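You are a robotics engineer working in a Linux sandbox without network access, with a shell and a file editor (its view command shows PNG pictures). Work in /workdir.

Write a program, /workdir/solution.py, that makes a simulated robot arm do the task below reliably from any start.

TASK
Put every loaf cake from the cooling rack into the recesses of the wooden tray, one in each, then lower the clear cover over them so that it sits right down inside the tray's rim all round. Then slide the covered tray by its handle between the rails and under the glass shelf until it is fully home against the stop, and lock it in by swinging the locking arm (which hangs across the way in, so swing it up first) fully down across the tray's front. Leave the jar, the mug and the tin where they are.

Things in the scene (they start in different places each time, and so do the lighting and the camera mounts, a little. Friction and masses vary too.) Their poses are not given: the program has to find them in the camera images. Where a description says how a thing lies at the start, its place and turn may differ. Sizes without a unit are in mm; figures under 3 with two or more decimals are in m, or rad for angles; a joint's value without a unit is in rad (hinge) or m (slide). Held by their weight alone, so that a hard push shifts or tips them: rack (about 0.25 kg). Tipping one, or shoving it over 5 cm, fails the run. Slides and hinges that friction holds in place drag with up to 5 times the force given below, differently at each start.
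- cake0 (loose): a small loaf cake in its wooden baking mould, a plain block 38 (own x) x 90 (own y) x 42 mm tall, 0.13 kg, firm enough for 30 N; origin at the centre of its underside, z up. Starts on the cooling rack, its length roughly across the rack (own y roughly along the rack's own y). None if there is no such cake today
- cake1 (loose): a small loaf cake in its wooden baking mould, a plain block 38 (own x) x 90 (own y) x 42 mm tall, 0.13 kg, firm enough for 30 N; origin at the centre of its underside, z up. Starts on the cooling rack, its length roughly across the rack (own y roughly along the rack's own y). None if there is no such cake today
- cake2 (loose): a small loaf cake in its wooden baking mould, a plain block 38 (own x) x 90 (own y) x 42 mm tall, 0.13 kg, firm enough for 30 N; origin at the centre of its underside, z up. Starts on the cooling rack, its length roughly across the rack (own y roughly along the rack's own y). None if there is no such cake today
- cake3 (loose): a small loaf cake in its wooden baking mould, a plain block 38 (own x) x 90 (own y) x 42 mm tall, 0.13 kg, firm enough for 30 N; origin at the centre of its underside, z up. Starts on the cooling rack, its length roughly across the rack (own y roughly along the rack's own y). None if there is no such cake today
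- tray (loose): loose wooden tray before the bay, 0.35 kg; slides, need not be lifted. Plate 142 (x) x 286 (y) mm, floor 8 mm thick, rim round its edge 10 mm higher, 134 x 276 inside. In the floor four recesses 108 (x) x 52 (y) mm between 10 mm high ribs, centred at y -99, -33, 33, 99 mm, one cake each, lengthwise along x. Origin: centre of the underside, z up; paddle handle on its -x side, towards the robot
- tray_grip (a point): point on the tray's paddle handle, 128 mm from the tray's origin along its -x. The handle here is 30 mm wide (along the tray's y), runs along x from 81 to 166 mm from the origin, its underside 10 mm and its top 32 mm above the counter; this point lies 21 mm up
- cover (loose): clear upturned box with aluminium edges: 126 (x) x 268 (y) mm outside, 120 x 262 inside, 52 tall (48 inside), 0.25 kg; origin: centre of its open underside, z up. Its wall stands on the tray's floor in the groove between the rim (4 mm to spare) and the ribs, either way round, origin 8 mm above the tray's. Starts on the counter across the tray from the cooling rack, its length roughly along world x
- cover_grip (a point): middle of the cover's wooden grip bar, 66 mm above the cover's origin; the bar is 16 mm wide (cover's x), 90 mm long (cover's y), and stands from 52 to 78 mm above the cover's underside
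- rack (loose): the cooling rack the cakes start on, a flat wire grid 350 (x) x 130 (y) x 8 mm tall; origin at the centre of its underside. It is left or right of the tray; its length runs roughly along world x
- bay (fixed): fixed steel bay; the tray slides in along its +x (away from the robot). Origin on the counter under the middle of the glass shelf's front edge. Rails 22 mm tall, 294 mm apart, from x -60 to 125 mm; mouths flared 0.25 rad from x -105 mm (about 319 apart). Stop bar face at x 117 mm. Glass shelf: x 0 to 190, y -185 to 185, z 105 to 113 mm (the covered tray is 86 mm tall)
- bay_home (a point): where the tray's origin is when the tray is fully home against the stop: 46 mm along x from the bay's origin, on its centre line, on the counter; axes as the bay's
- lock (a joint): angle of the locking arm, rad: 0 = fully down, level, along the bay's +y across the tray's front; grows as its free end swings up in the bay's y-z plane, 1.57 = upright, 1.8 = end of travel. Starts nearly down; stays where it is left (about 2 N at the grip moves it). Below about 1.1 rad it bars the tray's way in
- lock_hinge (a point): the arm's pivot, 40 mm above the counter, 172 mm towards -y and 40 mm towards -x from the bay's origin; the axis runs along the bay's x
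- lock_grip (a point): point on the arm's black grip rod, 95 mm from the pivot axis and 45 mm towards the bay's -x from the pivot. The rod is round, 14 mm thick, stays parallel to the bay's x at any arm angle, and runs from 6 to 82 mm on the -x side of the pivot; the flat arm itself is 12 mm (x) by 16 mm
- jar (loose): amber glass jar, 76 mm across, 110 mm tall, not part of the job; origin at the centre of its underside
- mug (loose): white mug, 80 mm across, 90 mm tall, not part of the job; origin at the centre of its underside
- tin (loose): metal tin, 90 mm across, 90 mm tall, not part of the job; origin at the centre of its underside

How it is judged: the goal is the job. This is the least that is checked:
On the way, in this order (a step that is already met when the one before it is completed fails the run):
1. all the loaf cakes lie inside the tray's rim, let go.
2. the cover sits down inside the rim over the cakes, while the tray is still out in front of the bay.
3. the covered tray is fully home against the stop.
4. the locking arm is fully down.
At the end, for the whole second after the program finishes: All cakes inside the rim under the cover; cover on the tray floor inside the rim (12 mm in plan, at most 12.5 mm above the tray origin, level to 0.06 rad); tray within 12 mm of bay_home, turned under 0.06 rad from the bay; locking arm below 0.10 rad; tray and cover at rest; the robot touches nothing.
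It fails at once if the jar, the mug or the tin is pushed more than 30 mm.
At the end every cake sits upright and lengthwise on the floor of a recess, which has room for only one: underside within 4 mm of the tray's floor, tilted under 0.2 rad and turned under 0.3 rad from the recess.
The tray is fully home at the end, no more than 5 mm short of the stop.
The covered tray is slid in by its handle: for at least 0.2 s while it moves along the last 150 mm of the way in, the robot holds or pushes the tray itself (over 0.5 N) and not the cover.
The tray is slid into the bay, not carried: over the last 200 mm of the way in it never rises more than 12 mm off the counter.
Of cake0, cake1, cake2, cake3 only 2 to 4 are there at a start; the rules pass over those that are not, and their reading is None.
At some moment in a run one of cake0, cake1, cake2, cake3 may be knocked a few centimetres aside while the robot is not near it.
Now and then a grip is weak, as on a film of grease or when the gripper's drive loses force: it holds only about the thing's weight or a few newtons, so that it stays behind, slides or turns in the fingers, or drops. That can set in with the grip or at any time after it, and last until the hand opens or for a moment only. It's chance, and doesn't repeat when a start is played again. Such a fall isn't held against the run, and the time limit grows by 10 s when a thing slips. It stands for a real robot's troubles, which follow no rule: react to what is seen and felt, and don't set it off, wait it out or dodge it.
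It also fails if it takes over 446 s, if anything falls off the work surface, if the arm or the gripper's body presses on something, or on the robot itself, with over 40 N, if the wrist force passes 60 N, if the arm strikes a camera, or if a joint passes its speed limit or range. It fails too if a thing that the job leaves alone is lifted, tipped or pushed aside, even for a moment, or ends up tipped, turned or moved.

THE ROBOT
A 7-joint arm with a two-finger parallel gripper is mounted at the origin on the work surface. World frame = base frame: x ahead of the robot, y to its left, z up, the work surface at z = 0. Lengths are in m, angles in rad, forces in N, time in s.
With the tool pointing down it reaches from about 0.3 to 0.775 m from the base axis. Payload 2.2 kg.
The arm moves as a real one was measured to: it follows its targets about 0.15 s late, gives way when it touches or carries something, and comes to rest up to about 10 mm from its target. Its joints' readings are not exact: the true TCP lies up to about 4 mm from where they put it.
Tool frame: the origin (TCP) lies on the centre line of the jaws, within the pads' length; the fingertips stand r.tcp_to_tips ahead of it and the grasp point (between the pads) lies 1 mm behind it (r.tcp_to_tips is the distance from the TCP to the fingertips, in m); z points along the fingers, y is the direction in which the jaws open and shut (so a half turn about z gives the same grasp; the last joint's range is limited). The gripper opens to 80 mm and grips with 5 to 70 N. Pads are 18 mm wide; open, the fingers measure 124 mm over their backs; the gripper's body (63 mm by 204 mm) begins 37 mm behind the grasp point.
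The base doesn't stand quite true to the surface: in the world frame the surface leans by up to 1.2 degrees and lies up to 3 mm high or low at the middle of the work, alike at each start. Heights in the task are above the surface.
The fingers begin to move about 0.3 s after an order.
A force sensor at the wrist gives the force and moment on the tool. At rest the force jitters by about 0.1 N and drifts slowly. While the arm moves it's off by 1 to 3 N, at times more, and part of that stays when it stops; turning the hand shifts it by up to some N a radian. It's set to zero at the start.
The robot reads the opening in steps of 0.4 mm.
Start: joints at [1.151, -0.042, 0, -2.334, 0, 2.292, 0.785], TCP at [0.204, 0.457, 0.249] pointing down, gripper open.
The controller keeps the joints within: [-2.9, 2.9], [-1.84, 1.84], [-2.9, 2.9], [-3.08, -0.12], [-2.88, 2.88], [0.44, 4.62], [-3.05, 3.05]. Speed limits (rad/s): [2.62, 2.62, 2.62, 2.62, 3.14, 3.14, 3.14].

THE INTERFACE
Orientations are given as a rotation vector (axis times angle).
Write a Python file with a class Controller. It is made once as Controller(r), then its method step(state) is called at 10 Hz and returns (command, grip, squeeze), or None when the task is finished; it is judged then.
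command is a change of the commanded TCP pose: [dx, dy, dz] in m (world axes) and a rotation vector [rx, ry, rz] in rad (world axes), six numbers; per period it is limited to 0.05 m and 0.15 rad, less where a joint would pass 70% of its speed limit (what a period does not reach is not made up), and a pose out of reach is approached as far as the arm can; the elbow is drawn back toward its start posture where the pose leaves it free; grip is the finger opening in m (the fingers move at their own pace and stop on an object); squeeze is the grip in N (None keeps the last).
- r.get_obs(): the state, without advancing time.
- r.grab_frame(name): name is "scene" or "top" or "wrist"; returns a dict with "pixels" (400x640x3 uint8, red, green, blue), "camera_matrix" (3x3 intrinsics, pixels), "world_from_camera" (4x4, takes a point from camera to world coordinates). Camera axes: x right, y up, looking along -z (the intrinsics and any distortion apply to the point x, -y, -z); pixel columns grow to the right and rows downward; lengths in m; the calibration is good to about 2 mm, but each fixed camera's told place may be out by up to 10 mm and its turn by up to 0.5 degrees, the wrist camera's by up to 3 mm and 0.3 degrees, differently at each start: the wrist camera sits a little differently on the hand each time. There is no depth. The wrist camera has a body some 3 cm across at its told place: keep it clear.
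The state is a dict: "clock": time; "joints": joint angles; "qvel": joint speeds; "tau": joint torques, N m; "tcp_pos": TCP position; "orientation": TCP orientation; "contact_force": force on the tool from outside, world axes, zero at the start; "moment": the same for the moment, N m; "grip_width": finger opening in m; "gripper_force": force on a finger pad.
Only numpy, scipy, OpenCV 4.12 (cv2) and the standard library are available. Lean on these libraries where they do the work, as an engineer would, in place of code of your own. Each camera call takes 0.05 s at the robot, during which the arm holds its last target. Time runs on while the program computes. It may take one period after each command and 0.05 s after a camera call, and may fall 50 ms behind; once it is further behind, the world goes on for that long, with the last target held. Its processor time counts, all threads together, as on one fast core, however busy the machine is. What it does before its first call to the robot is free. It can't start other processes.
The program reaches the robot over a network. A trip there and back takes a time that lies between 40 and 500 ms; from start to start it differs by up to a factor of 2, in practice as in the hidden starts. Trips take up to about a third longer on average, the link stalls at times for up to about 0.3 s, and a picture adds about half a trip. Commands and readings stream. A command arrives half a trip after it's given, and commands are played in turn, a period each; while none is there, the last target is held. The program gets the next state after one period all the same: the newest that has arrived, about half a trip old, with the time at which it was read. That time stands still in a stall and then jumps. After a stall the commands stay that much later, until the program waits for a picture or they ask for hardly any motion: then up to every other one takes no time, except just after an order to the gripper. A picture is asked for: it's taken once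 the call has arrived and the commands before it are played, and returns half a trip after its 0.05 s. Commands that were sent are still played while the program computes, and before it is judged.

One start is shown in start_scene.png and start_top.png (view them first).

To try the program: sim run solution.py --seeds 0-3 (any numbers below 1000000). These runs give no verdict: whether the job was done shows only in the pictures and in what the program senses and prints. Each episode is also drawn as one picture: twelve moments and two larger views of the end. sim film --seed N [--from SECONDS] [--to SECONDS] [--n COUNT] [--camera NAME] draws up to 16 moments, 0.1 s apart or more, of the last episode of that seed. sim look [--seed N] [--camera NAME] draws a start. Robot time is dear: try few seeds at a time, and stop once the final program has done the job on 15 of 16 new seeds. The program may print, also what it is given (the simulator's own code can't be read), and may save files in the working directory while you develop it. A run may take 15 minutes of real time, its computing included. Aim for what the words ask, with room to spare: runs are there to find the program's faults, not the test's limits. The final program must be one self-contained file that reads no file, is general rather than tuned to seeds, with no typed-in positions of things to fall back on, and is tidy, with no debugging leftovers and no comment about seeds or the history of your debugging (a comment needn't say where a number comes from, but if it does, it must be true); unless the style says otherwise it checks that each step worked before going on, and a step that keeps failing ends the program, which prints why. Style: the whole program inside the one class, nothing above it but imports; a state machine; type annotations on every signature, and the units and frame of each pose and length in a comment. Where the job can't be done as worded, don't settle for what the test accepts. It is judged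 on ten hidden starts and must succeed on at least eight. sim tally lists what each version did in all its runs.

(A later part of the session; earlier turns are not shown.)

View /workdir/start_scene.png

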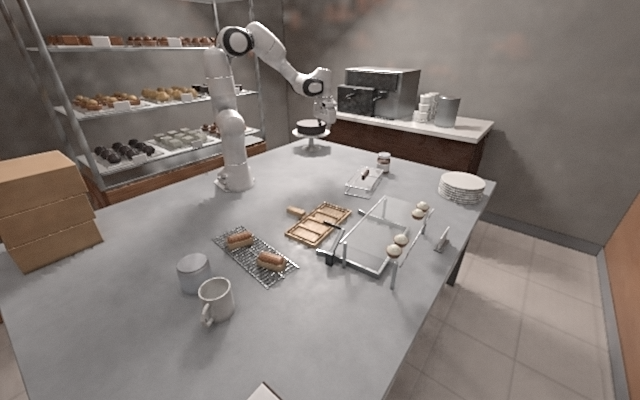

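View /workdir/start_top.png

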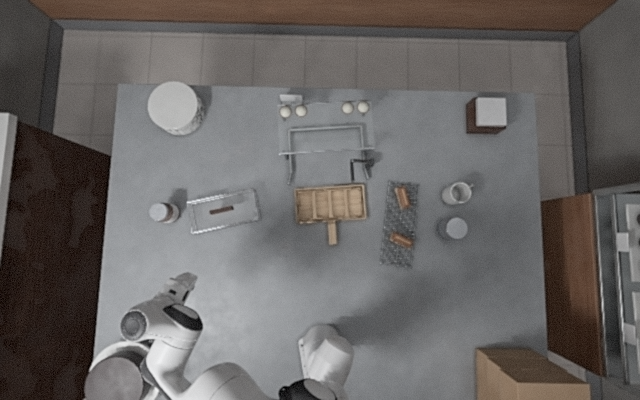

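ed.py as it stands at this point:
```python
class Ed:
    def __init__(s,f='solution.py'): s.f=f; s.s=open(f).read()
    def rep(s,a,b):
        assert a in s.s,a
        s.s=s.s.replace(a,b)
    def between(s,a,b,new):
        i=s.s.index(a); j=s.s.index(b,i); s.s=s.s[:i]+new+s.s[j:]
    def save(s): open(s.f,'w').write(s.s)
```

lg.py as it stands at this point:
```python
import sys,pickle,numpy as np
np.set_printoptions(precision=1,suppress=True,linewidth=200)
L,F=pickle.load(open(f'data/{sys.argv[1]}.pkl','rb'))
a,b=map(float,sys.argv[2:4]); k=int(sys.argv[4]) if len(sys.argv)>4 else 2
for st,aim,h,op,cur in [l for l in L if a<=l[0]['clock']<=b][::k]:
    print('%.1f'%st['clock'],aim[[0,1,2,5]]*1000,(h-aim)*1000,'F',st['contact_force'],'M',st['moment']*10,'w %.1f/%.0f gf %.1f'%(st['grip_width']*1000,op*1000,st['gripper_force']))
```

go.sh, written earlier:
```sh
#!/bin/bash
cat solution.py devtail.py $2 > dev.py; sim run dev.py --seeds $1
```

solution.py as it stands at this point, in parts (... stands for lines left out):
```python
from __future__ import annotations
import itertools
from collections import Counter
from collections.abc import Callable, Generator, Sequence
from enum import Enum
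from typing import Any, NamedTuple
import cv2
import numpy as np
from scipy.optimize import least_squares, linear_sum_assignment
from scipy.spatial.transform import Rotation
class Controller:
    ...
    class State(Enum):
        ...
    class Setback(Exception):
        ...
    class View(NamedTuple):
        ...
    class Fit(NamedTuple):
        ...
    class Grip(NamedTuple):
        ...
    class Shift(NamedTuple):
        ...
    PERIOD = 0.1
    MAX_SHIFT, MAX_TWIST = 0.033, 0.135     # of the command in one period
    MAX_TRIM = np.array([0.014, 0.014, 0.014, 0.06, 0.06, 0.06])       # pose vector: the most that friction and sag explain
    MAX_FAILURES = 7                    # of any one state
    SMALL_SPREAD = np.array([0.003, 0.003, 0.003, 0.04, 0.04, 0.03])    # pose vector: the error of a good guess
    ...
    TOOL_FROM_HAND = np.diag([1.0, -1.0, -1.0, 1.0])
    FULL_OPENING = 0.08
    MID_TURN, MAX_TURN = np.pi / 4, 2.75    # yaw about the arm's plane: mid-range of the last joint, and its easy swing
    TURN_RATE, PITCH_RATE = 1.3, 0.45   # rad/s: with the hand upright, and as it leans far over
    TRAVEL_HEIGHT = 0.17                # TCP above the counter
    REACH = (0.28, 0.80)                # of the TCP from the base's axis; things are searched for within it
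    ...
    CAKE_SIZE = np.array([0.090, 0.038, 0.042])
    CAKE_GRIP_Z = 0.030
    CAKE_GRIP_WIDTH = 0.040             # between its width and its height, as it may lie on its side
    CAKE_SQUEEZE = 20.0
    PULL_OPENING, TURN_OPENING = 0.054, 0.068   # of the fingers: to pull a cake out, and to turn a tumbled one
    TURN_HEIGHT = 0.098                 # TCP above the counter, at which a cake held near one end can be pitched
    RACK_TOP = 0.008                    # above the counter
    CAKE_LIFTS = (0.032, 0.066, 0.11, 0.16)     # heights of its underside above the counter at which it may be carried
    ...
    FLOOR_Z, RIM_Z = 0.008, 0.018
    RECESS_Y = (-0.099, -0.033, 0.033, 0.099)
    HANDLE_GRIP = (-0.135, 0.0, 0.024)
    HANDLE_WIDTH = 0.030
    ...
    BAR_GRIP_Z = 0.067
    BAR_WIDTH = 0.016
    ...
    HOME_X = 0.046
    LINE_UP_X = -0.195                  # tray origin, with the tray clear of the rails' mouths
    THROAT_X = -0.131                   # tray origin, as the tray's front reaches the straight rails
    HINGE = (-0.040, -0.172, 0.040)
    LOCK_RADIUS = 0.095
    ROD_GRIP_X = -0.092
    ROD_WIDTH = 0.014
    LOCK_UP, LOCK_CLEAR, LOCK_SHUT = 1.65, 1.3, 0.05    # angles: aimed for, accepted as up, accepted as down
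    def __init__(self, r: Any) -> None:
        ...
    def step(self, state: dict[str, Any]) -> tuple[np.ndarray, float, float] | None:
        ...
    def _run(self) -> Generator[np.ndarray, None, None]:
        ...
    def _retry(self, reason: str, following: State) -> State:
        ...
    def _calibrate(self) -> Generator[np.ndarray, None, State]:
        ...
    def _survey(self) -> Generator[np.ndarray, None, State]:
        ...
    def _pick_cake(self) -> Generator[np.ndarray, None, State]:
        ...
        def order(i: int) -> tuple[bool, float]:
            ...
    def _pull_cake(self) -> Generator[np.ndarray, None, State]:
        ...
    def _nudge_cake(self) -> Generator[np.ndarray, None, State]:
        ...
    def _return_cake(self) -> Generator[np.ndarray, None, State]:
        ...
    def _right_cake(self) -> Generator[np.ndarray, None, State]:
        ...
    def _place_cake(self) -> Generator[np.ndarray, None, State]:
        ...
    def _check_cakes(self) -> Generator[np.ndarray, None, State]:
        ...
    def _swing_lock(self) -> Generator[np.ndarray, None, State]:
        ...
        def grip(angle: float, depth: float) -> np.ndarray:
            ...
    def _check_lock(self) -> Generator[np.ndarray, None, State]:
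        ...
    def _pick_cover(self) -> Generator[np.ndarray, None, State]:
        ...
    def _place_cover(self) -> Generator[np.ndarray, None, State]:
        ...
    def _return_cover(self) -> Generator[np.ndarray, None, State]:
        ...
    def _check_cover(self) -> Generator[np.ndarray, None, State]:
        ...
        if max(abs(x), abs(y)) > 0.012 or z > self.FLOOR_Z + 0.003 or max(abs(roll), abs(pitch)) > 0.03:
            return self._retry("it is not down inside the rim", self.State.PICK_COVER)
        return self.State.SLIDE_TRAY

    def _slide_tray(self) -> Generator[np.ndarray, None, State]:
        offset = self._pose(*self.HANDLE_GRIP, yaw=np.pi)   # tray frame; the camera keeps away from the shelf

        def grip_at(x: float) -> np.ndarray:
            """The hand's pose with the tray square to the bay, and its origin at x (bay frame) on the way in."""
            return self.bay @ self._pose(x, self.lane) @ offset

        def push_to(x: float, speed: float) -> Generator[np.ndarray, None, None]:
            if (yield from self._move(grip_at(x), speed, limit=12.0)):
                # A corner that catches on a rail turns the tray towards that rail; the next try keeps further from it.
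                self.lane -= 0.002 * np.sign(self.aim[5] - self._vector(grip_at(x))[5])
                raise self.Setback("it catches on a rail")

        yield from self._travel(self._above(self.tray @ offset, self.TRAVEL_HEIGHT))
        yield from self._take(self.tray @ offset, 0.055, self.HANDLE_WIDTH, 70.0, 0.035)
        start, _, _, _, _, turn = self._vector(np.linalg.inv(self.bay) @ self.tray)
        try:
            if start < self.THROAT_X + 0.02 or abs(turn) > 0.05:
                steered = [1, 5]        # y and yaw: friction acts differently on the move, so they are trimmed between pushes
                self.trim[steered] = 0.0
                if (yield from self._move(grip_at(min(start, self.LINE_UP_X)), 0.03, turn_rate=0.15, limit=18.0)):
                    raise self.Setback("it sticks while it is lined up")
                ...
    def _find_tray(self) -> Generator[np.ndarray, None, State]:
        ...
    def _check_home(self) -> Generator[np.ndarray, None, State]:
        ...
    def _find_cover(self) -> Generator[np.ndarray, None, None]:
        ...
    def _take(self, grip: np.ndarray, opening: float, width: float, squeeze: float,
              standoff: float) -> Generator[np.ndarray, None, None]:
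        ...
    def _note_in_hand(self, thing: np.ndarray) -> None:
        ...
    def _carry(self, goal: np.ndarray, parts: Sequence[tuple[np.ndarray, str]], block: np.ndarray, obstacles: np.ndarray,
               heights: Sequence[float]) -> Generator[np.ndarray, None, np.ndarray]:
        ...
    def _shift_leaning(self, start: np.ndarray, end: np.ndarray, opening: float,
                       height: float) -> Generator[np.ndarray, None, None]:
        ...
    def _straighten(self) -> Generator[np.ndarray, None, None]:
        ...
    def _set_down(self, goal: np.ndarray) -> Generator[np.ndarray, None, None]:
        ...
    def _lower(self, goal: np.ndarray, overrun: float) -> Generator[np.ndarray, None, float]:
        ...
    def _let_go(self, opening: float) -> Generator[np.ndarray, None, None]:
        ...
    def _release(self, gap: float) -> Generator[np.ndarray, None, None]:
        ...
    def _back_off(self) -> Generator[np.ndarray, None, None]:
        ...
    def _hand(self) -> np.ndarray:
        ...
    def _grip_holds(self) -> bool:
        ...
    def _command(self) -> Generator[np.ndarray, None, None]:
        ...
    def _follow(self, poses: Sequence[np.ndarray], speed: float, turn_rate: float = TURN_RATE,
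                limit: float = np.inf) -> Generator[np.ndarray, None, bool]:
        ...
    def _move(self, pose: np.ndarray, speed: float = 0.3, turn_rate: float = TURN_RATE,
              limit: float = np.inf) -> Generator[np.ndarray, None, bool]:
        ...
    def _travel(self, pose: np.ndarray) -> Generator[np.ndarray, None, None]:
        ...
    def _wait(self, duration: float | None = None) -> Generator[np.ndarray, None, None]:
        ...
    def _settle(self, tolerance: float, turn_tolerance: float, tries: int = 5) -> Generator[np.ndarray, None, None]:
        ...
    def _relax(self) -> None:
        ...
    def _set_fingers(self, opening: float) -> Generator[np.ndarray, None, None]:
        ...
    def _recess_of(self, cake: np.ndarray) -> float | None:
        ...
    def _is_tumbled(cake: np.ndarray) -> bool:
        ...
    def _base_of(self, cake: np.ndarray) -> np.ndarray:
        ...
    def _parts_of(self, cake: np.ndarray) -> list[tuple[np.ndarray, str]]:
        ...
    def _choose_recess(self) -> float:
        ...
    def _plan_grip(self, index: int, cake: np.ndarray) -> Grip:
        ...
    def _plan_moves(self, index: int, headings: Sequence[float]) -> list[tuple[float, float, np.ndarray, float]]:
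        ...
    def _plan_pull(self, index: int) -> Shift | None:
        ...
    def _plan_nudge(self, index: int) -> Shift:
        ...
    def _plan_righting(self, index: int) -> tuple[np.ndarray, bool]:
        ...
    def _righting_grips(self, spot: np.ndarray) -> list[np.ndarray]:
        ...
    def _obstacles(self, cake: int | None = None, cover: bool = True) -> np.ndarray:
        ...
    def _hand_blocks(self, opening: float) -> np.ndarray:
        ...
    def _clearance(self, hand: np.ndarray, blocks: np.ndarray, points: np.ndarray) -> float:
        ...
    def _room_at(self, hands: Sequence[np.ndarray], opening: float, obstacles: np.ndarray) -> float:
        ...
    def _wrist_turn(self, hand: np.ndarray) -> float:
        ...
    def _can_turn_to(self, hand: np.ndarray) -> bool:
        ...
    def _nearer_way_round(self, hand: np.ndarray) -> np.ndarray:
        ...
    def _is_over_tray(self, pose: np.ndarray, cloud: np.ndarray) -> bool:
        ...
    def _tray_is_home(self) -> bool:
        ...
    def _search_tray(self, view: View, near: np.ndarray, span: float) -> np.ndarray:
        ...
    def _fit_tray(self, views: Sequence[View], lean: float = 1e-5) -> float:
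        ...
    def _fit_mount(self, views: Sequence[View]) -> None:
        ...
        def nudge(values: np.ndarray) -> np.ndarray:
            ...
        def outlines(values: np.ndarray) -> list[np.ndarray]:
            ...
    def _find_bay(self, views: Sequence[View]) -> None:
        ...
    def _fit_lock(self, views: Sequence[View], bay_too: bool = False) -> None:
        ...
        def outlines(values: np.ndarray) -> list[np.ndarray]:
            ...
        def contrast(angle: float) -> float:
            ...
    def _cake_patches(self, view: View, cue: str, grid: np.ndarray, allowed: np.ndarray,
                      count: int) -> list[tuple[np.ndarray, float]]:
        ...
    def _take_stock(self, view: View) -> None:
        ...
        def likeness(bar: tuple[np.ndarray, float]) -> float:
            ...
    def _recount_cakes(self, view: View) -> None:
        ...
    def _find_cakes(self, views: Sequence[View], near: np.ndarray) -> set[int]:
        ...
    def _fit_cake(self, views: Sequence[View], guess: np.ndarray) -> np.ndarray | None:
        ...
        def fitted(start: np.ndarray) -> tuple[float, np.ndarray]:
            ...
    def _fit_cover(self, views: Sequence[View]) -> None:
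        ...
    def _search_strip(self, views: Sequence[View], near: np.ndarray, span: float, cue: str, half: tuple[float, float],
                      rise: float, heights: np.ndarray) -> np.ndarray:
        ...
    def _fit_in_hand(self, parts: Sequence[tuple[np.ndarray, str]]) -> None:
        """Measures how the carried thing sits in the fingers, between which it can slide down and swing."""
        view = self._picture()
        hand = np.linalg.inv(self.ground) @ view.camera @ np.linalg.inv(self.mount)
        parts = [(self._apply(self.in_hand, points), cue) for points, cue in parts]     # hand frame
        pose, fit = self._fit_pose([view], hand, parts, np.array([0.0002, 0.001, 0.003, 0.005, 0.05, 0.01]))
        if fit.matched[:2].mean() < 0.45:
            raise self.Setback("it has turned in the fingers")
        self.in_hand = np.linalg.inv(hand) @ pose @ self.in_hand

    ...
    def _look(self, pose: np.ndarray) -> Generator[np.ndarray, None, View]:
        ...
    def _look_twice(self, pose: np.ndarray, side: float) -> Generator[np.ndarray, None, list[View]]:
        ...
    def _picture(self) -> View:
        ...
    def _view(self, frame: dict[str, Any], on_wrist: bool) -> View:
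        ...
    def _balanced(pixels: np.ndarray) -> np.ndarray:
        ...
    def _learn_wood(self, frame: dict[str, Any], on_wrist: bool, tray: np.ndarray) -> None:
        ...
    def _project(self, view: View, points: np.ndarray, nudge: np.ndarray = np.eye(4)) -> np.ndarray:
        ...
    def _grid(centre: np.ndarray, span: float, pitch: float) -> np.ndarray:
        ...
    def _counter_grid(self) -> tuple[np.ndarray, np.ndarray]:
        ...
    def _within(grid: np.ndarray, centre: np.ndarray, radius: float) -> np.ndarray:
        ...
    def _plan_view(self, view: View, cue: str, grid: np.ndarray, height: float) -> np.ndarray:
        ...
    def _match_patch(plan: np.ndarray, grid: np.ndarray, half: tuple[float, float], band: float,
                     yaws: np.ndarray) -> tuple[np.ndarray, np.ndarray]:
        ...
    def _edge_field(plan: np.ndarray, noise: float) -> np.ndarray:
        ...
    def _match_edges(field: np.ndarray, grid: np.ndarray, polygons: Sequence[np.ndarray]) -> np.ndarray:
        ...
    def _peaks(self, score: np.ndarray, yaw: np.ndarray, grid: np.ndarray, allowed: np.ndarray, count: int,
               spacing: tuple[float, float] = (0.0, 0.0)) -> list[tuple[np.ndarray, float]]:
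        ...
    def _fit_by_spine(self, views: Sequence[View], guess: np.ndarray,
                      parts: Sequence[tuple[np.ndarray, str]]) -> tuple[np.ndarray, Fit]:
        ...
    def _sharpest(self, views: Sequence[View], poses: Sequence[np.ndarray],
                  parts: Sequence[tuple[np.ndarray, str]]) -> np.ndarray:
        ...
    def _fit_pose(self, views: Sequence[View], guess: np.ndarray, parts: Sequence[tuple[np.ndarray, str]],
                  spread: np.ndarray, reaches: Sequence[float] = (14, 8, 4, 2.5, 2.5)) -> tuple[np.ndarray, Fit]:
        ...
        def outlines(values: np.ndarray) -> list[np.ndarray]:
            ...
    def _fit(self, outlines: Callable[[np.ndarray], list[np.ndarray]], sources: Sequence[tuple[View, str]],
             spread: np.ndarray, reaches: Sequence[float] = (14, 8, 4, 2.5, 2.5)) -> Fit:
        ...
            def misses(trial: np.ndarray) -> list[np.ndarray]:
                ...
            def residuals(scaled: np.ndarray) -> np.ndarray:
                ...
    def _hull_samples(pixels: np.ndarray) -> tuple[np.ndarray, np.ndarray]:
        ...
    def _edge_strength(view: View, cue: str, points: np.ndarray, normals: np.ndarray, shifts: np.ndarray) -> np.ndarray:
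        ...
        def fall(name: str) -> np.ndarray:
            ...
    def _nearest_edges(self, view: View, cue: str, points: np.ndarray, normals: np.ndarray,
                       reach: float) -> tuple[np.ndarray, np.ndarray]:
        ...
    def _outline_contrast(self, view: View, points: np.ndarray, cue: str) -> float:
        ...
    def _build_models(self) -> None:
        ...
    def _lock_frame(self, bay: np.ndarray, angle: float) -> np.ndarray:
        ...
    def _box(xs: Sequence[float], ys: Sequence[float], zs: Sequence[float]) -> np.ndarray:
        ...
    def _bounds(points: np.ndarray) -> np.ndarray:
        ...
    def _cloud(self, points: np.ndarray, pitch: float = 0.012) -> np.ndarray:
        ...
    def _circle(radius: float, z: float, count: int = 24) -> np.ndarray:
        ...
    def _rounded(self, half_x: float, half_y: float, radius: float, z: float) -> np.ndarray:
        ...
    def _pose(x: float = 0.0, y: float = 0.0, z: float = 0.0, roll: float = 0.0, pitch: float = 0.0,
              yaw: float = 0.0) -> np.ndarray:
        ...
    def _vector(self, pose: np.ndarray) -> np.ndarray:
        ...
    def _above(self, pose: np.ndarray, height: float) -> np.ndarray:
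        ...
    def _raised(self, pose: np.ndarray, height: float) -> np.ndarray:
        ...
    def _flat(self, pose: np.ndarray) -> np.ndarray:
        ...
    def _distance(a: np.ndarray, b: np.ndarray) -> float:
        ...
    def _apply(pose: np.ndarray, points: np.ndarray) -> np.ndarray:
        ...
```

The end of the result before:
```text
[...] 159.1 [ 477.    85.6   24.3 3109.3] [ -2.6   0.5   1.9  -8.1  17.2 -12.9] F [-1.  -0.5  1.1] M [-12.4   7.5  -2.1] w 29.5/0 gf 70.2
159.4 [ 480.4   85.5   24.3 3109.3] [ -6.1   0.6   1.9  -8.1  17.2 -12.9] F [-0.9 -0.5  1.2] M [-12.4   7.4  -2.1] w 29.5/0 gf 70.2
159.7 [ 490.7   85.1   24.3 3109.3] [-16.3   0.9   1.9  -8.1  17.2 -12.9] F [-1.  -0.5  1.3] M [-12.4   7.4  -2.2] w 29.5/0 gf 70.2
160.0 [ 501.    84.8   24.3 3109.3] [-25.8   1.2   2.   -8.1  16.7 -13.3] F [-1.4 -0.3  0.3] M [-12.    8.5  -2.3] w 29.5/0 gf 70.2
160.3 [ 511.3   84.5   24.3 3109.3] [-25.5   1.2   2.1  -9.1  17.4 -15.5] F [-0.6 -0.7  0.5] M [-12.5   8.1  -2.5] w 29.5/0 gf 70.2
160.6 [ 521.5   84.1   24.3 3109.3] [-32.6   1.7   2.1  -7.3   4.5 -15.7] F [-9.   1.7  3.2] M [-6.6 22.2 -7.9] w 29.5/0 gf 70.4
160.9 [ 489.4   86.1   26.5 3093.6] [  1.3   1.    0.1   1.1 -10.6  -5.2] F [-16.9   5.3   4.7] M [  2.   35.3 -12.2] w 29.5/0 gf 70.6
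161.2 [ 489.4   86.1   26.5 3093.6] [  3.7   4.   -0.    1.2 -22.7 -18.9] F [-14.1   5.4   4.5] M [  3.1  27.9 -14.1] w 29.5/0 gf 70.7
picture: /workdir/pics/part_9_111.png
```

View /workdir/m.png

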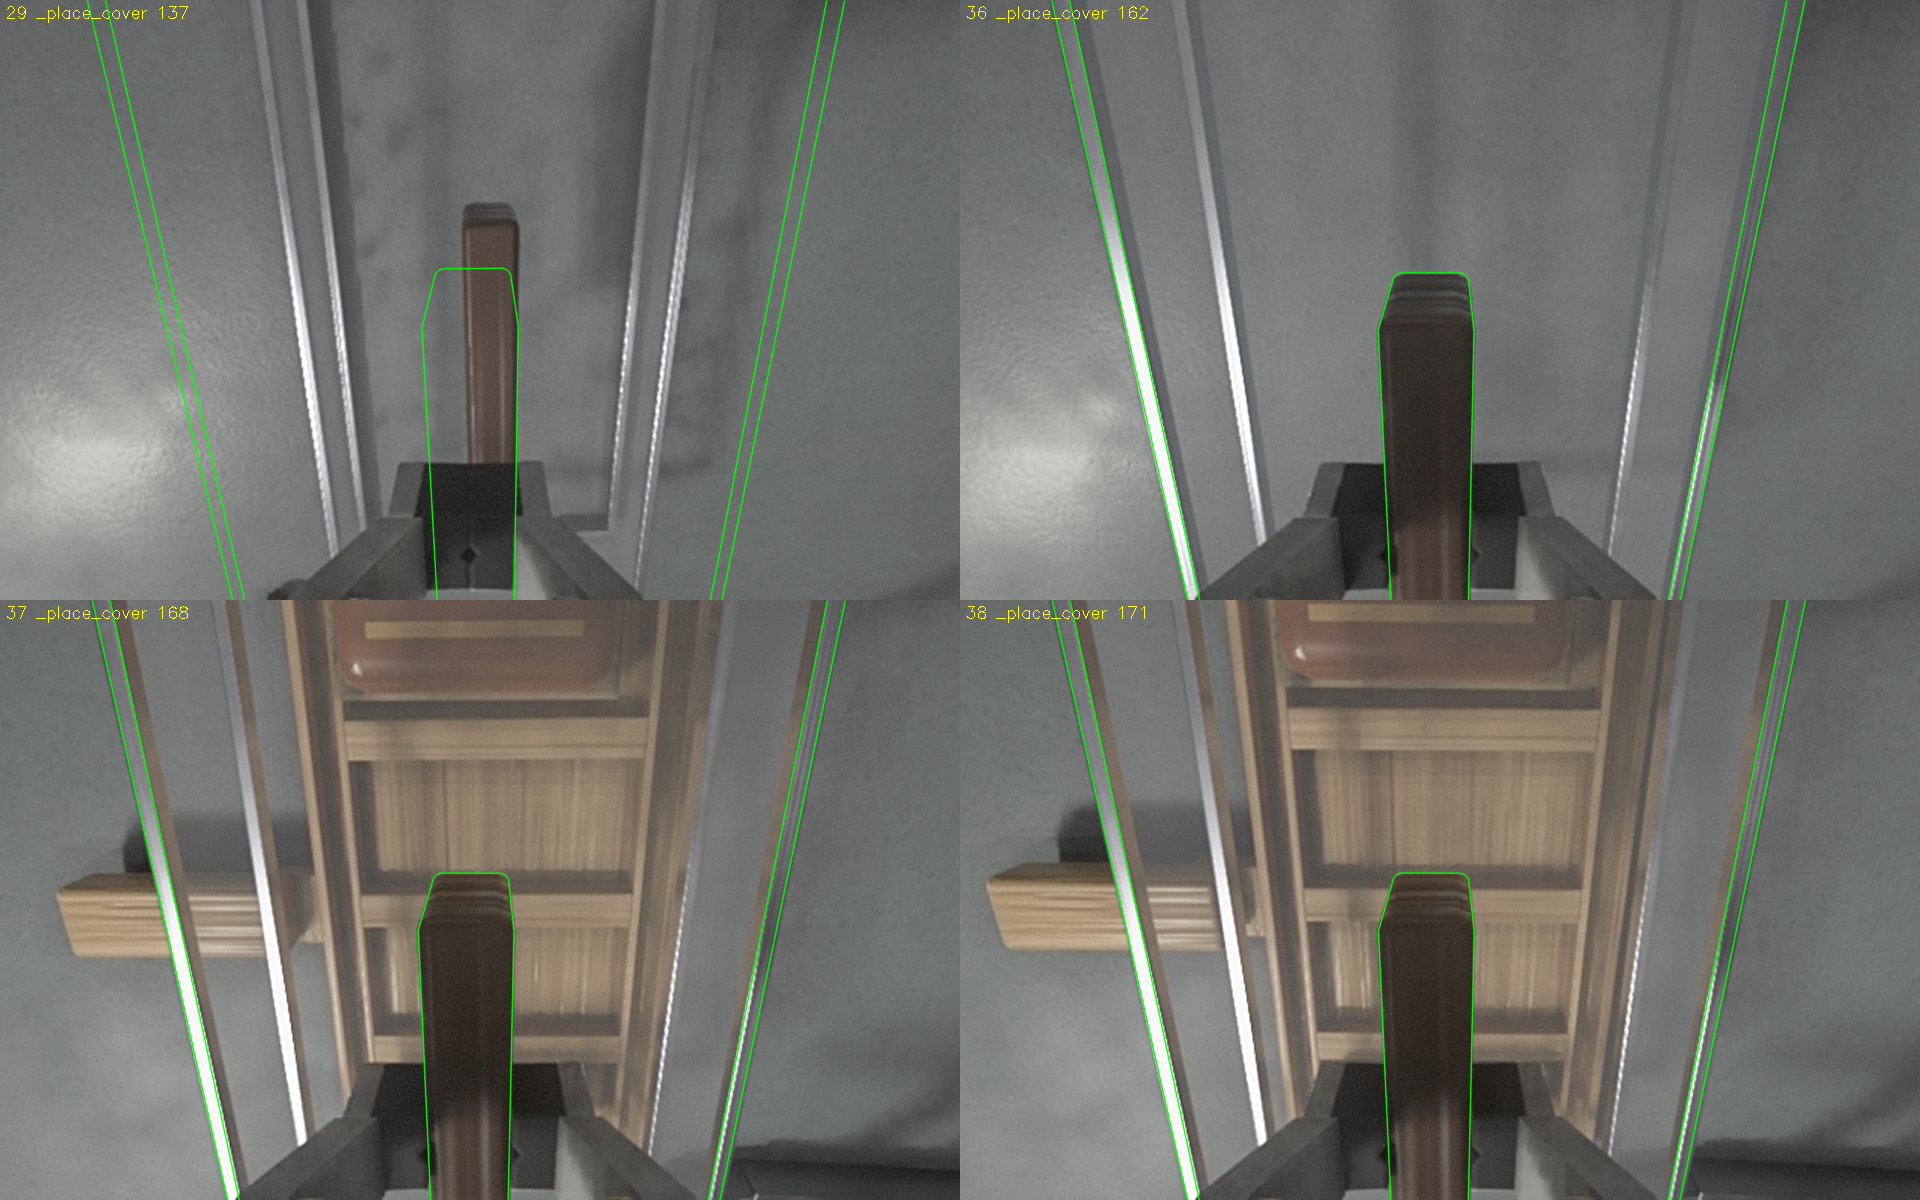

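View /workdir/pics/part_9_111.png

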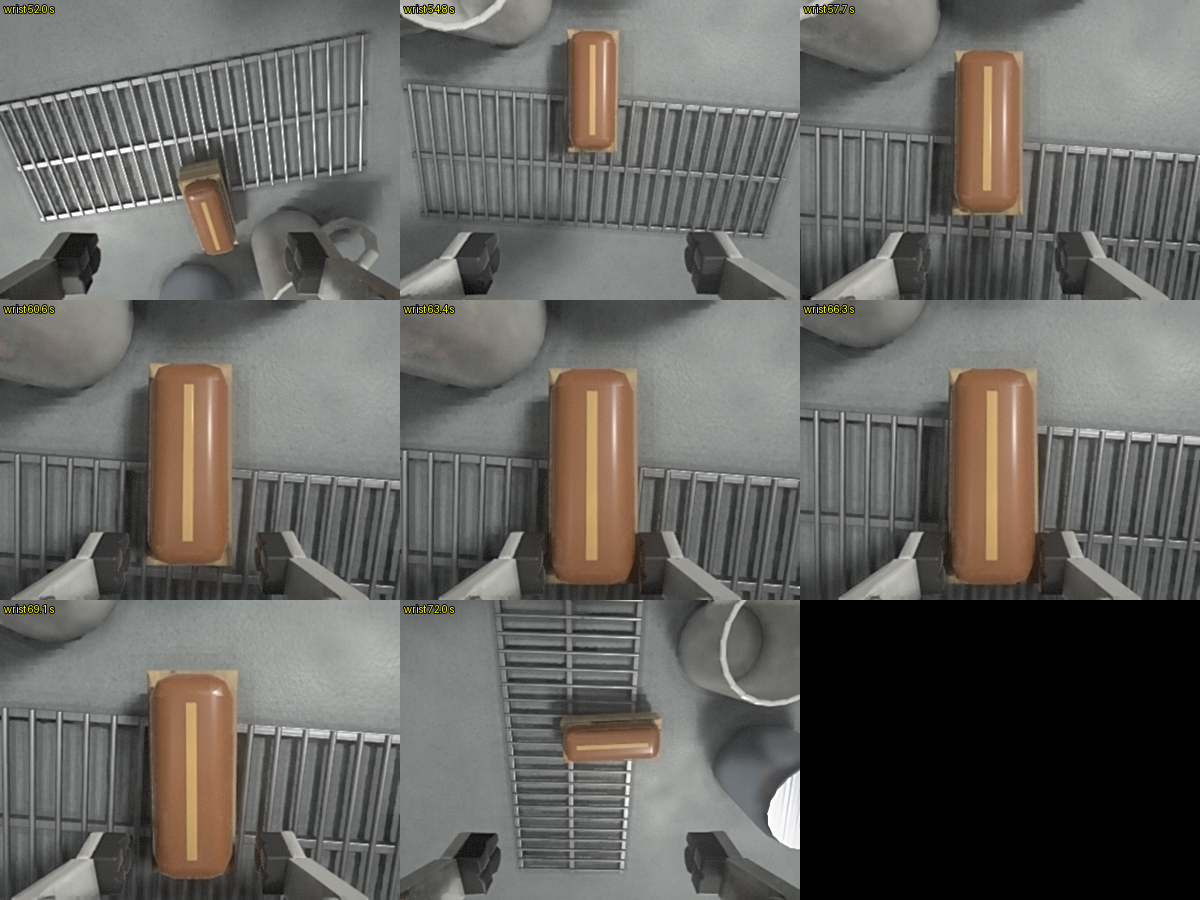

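```bash
cd /workdir && sim tally | tail -2; python3 - <<'E'
from ed import Ed
e=Ed()
e.rep('''        def grip_at(x: float) -> np.ndarray:
            """The hand's pose with the tray square to the bay, and its origin at x (bay frame) on the way in."""
            return self.bay @ self._pose(x, self.lane) @ offset
''','''        def grip_at(x: float, yaw: float = 0.0) -> np.ndarray:
            """The hand's pose with the tray on its way in, at this x and yaw in the bay frame."""
            return self.bay @ self._pose(x, self.lane, yaw=yaw) @ offset
''')
e.rep('''                if (yield from self._move(grip_at(min(start, self.LINE_UP_X)), 0.03, turn_rate=0.15, limit=18.0)):
''','''                # It starts a little askew, so that the joints' friction is taken up the way they turn during the slide.
                askew = np.copysign(0.04, np.linalg.det([grip_at(0.0)[:2, 3], self.bay[:2, 0]]))
                if (yield from self._move(grip_at(min(start, self.LINE_UP_X), askew), 0.03, turn_rate=0.15, limit=18.0)):
''')
e.rep('"it has turned in the fingers"','"it has slipped or turned in the fingers"')
e.save()
E
./go.sh 109,100; for t in 783384 003993; do python3 lg.py $t 0 400 4 | grep -E 'w 29\.[0-9]/0' | cut -c1-120 | head -30; echo; done
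```

```text
version 19, dev.py: 3 runs, on seeds 43,109,111; peak wrist force 24 N, highest fall 23 mm, largest shift of a thing to be left alone 64 mm
The program as it stands hasn't run.
seed 109: ran (184.24 s, 7.54 s of it while the program computed)
  peaks (forces smoothed over 0.04 s; joint_speed as a share of its limit): {'wrist_N': 19.23, 'joint_speed': 0.53}
  printed:
    183 s: done; 2 cakes covered, tray -0.4 mm from the stop, locking arm at -0.02 rad
    TAG 783384 cakes [  0.7 -99.6   8.   -4.5 -17.6   0.8] [ -0.   98.2   8.3   2.1 -41.7 -16.3] cover [  -1.2    0.3    8.1    1.1    3.3 1571.3] tray [46.4  0.3  0.1 -0.  -0.  16.4] lock -0.017
seed 100: ran (176.28 s, 6.81 s of it while the program computed)
  peaks (forces smoothed over 0.04 s; joint_speed as a share of its limit): {'wrist_N': 18.28, 'joint_speed': 0.48}
  printed:
    175 s: done; 2 cakes covered, tray 1.8 mm from the stop, locking arm at -0.01 rad
    TAG 003993 cakes [ -1.  -99.2   8.4 -12.   -8.5   0. ] [ -1.4 100.4   8.4  -2.1 -28.  -22.7] cover [  -1.5   -0.1    7.8    2.2    2.  1568.3] tray [44.2  1.2  0.1 -0.  -0.   6.2] lock -0.011
seed 100 drawn, picture: /workdir/pics/film_40_100.png
seed 109 drawn, picture: /workdir/pics/film_40_109.png
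2 run
141.2 [ 418.6   80.    23.9 3111.2] [-0.5  0.5  2.1  2.8 -0.   3.3] F [ 0.7 -0.  -0.1] M [-0.3  0.3  0.3] w 29.5/0 gf 70
141.6 [ 418.8   85.1   24.1 3094.5] [-0.7 -4.6  1.9  2.8 -0.  20. ] F [ 0.7 -0.5  0.3] M [-1.4  0.4  0.3] w 29.5/0 gf 70
142.0 [ 419.2   92.8   24.3 3069.4] [ -1.  -12.3   1.7   2.8  -0.   45.1] F [ 0.7 -0.7  0.3] M [-1.5  0.4  0.3] w 29.5/0
142.3 [ 419.2   92.8   24.3 3069.4] [-0.9 -9.1  1.7  0.7  0.3 31.9] F [ 0.8 -1.3 -1.5] M [-5.4 -0.3 -0.2] w 29.5/0 gf 70
142.8 [ 419.2   92.8   24.3 3069.4] [-0.8 -4.   1.7 -0.1  1.3 14.5] F [ 0.9 -1.3 -1.3] M [-5.3  0.1  0. ] w 29.5/0 gf 70
143.2 [ 429.6   89.8   24.3 3089.4] [-11.2  -1.    1.7  -0.1   1.4  -5.7] F [ 0.8 -1.2 -1.3] M [-5.3  0.2  0.2] w 29.5/0
143.6 [ 440.    86.8   24.3 3109.4] [-19.4   2.5   1.7  -0.8   3.8 -25.7] F [-0.1 -0.4 -1.6] M [-5.2  3.8 -0.1] w 29.5/0
144.0 [ 440.    86.8   24.3 3109.4] [ -8.5   3.3   1.8  -4.3  15.3 -27.1] F [-0.7 -0.1 -0.5] M [-7.4  6.6 -0.3] w 29.5/0
144.4 [ 440.    86.8   24.3 3109.4] [ -2.    1.    1.8  -5.3  18.6 -21.5] F [-0.8 -0.2  0.9] M [-9.   7.2 -0.9] w 29.5/0
144.8 [ 445.    86.6   24.3 3109.4] [ -7.    1.2   1.8  -5.3  18.7 -21.4] F [-0.5 -0.3  0.9] M [-9.1  7.2 -0.9] w 29.5/0
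145.2 [ 455.    86.3   24.3 3109.4] [-17.    1.5   1.8  -5.3  18.6 -21. ] F [-1.4  0.1  1.2] M [-8.2  8.4 -1.4] w 29.5/0
145.5 [ 455.    86.3   24.3 3109.4] [-9.5 -0.1  1.9 -5.7 18.6 -8.9] F [-0.9 -0.3  0.4] M [-10.    7.5  -1.3] w 29.5/0 gf
146.0 [ 455.    86.3   24.3 3109.4] [-2.3 -0.   1.9 -6.4 18.  -9.3] F [-0.9 -0.7  0.9] M [-11.1   7.1  -1.5] w 29.5/0 gf
146.4 [ 459.8   86.1   24.3 3109.4] [-7.   0.1  1.9 -6.4 18.1 -9.2] F [-0.8 -0.8  0.8] M [-11.1   7.3  -1.6] w 29.5/0 gf
146.8 [ 467.    85.9   24.3 3109.4] [-14.2   0.4   1.9  -6.4  17.9  -8.8] F [-1.7 -0.6  1.4] M [-10.8   8.9  -2.1] w 29.
147.2 [ 467.    85.9   24.3 3109.4] [-6.8  0.2  1.9 -7.1 17.9 -4.2] F [-0.7 -1.   0.4] M [-11.6   7.8  -2. ] w 29.5/0 gf
147.6 [ 467.    85.9   24.3 3109.4] [-2.5  0.2  1.9 -7.5 17.5 -4.2] F [-0.7 -1.1  1.4] M [-12.3   7.4  -2. ] w 29.5/0 gf
148.0 [ 474.5   85.7   24.3 3109.4] [-10.    0.5   1.9  -7.5  17.5  -4.2] F [-0.8 -0.9  0.9] M [-12.3   7.4  -2. ] w 29.
148.4 [ 477.    85.6   24.3 3109.4] [-11.8   0.5   2.   -7.4  16.9  -3. ] F [-1.3 -0.7 -0.1] M [-12.    8.2  -2.2] w 29.
148.8 [ 477.    85.6   24.3 3109.4] [-2.9  0.4  2.  -8.4 17.4 -2.3] F [-1.  -0.7  1.7] M [-13.    7.8  -2.4] w 29.5/0 gf
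149.2 [ 480.4   85.5   24.3 3109.4] [-6.1  0.5  2.  -8.4 17.1 -2.2] F [-1.1 -0.9  1. ] M [-13.3   7.5  -2.4] w 29.5/0 gf
149.6 [ 494.1   85.    24.3 3109.4] [-19.8   0.9   2.   -8.4  17.1  -2.1] F [-1.  -0.8  1.1] M [-13.3   7.5  -2.4] w 29.
150.0 [ 507.8   84.6   24.3 3109.4] [-25.7   1.1   2.2  -9.   17.5  -0.8] F [-0.9 -0.5  0. ] M [-12.5   8.   -2.4] w 29.
150.4 [ 521.5   84.1   24.3 3109.4] [-25.8   1.1   2.2  -9.4  17.5  -1.5] F [-1.2 -0.4  0.1] M [-12.8   8.   -2.6] w 29.
150.8 [ 535.3   83.7   24.3 3109.4] [-25.6   1.1   2.3  -9.7  17.5  -2. ] F [-1.5  0.1  0.6] M [-13.    8.1  -2.6] w 29.
151.1 [ 549.    83.3   24.3 3109.4] [-27.6   1.2   2.4  -9.8  17.5  -2.2] F [-1.4 -0.7 -0.4] M [-13.1   8.1  -2.6] w 29.
151.6 [ 562.7   82.8   24.3 3109.4] [-26.7   1.    2.4  -9.4  17.4  -2.1] F [-1.3 -0.3  0.8] M [-13.5   8.3  -2.7] w 29.
152.0 [ 576.4   82.4   24.3 3109.4] [-27.5   1.    2.5  -9.4  17.6  -1.8] F [-1.4 -0.6  1.5] M [-13.2   8.2  -2.7] w 29.
152.4 [ 590.1   81.9   24.3 3109.4] [-27.3   1.    2.6  -9.1  17.6  -1.6] F [-0.8 -0.7  0.7] M [-13.2   8.1  -2.6] w 29.
152.8 [ 603.9   81.5   24.3 3109.4] [-27.7   0.9   2.6  -8.8  17.6  -1.2] F [-1.3 -0.1  1.1] M [-13.1   8.1  -2.6] w 29.

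134.8 [ 424.7  122.5   24.1 3101.8] [-0.1 -1.6  2.   1.2 -0.4 12.7] F [0.3 1.5 0.3] M [-0.6 -0.4  0.6] w 29.5/0 gf 70.0
135.2 [ 423.2  128.6   23.9 3046.2] [ 1.4 -7.7  2.2  1.3 -0.3 68.4] F [0.1 1.5 0.5] M [-0.4 -0.3  0.5] w 29.5/0 gf 70.0
135.6 [ 422.4  131.6   23.8 3018.4] [ 1.5 -7.9  2.3  4.4  0.9 79.4] F [ 0.6  0.4 -1.1] M [ 2.4 -1.1  0.4] w 29.5/0 gf 70
136.0 [ 422.4  131.6   23.8 3018.4] [ 0.  -1.7  2.3  6.2  2.2 36. ] F [ 0.2  1.4 -0.6] M [ 5.3 -0.6  1. ] w 29.5/0 gf 70
136.4 [ 427.7  129.6   23.8 3029.9] [-5.6  1.8  2.3  6.7  2.7 11.6] F [ 0.3  1.9 -0.8] M [ 6.9 -0.2  1.8] w 29.5/0 gf 70
136.8 [ 438.2  125.6   23.8 3052.7] [-16.1   5.8   2.3   6.7   2.7 -11.4] F [-0.7  1.8 -0.4] M [6.5 1.6 2.1] w 29.5/0 gf
137.2 [ 440.8  124.6   23.8 3058.4] [-11.    5.3   2.3   5.9  10.9 -23.6] F [-1.3  1.9 -0.5] M [5.6 4.8 0.8] w 29.5/0 gf
137.6 [ 440.8  124.6   23.8 3058.4] [ -1.9   2.2   2.3   3.3  19.2 -16.2] F [-1.7  2.   1.4] M [3.1 7.5 0.5] w 29.5/0 gf
138.0 [ 445.8  124.2   23.8 3058.4] [ -6.7   2.6   2.3   3.2  19.3 -15.8] F [-1.7  1.7  1.3] M [2.4 7.3 0.3] w 29.5/0 gf
138.4 [ 455.8  123.4   23.8 3058.4] [-16.7   3.3   2.3   3.2  19.4 -15.4] F [-1.7  1.9  0.7] M [ 3.   7.2 -0.1] w 29.5/0
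138.8 [ 455.8  123.4   23.8 3058.4] [-8.2  0.5  2.3  2.3 22.8 -5. ] F [-1.6  2.   0.5] M [1.5 9.  0.3] w 29.5/0 gf 70.0
139.2 [ 455.8  123.4   23.8 3058.4] [-1.9  0.1  2.2  2.4 22.6 -4.9] F [-2.1  1.4  1.6] M [1.  8.5 0.2] w 29.5/0 gf 70.0
139.6 [ 462.9  122.8   23.8 3058.4] [-9.1  0.7  2.2  2.4 22.5 -4.9] F [-1.8  1.6  1.9] M [1.1 8.6 0.3] w 29.5/0 gf 70.0
140.0 [ 467.7  122.4   23.8 3058.4] [-13.    0.9   2.3   2.5  22.3  -3.6] F [-2.2  1.6  1.1] M [1.6 9.  0.2] w 29.5/0 gf
140.4 [ 467.7  122.4   23.8 3058.4] [-3.5  0.1  2.3  2.3 22.7 -1.4] F [-1.6  1.4  0.7] M [1.6 8.8 0.4] w 29.5/0 gf 70.0
140.8 [ 470.2  122.2   23.8 3058.4] [-4.5  0.2  2.2  2.4 22.4 -1.3] F [-2.   1.5  1.7] M [1.  8.5 0.3] w 29.5/0 gf 70.0
141.2 [ 477.7  121.6   23.8 3058.4] [-12.    0.8   2.2   2.4  22.4  -1.3] F [-1.9  1.2  1.8] M [0.9 8.6 0.3] w 29.5/0 gf
141.6 [ 477.7  121.6   23.8 3058.4] [-6.9  0.5  2.3  2.3 22.5 -0.3] F [-2.2  1.4  0.9] M [1.5 9.  0.3] w 29.5/0 gf 70.0
142.0 [ 477.7  121.6   23.8 3058.4] [-2.   0.   2.2  2.3 22.3 -0.1] F [-1.5  1.3  1.7] M [1.  8.4 0.3] w 29.5/0 gf 70.0
142.4 [ 491.4  120.4   23.8 3058.4] [-15.7   1.2   2.3   2.3  22.3  -0. ] F [-1.9  1.4  1.8] M [0.9 8.6 0.3] w 29.5/0 gf
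142.8 [ 505.   119.3   23.8 3058.4] [-26.4   2.1   2.3   2.4  22.1   0.1] F [-1.8  2.1  0. ] M [1.5 8.9 0.4] w 29.5/0 gf
143.2 [ 518.7  118.1   23.8 3058.4] [-25.7   1.9   2.3   2.1  22.6   0.1] F [-2.6  1.6  1.8] M [1.1 8.8 0.3] w 29.5/0 gf
143.6 [ 532.4  117.    23.8 3058.4] [-26.2   2.1   2.3   1.9  22.4   0. ] F [-1.7  1.7  0.7] M [1.  8.8 0.3] w 29.5/0 gf
144.0 [ 546.1  115.9   23.8 3058.4] [-25.7   2.1   2.3   1.8  22.1  -0. ] F [-2.   1.3  0.5] M [0.7 8.8 0.3] w 29.5/0 gf
144.4 [ 559.7  114.7   23.8 3058.4] [-25.9   2.1   2.3   1.6  21.9  -0.1] F [-1.6  1.8  0.6] M [0.5 8.7 0.3] w 29.5/0 gf
144.8 [ 573.4  113.6   23.8 3058.4] [-26.8   2.2   2.3   1.4  21.7  -0.2] F [-2.3  1.8  1.4] M [0.3 8.7 0.2] w 29.5/0 gf
145.2 [ 587.1  112.4   23.8 3058.4] [-26.4   2.2   2.3   1.2  21.5  -0.2] F [-2.4  1.3  0.5] M [0.  8.6 0.2] w 29.5/0 gf
145.6 [ 600.8  111.3   23.8 3058.4] [-26.2   2.3   2.3   0.9  21.3  -0.3] F [-1.9  1.3  0.5] M [-0.3  8.7  0.3] w 29.5/0
146.0 [ 614.5  110.2   23.8 3058.4] [-28.3   2.5   2.3   0.7  21.   -0.3] F [-1.7  1.9  0.8] M [-0.5  8.6  0.1] w 29.5/0
146.4 [ 628.1  109.    23.8 3058.4] [-27.4   2.4   2.3   0.5  20.8  -0.5] F [-1.6  1.7  1.1] M [-1.   8.6  0.1] w 29.5/0
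```

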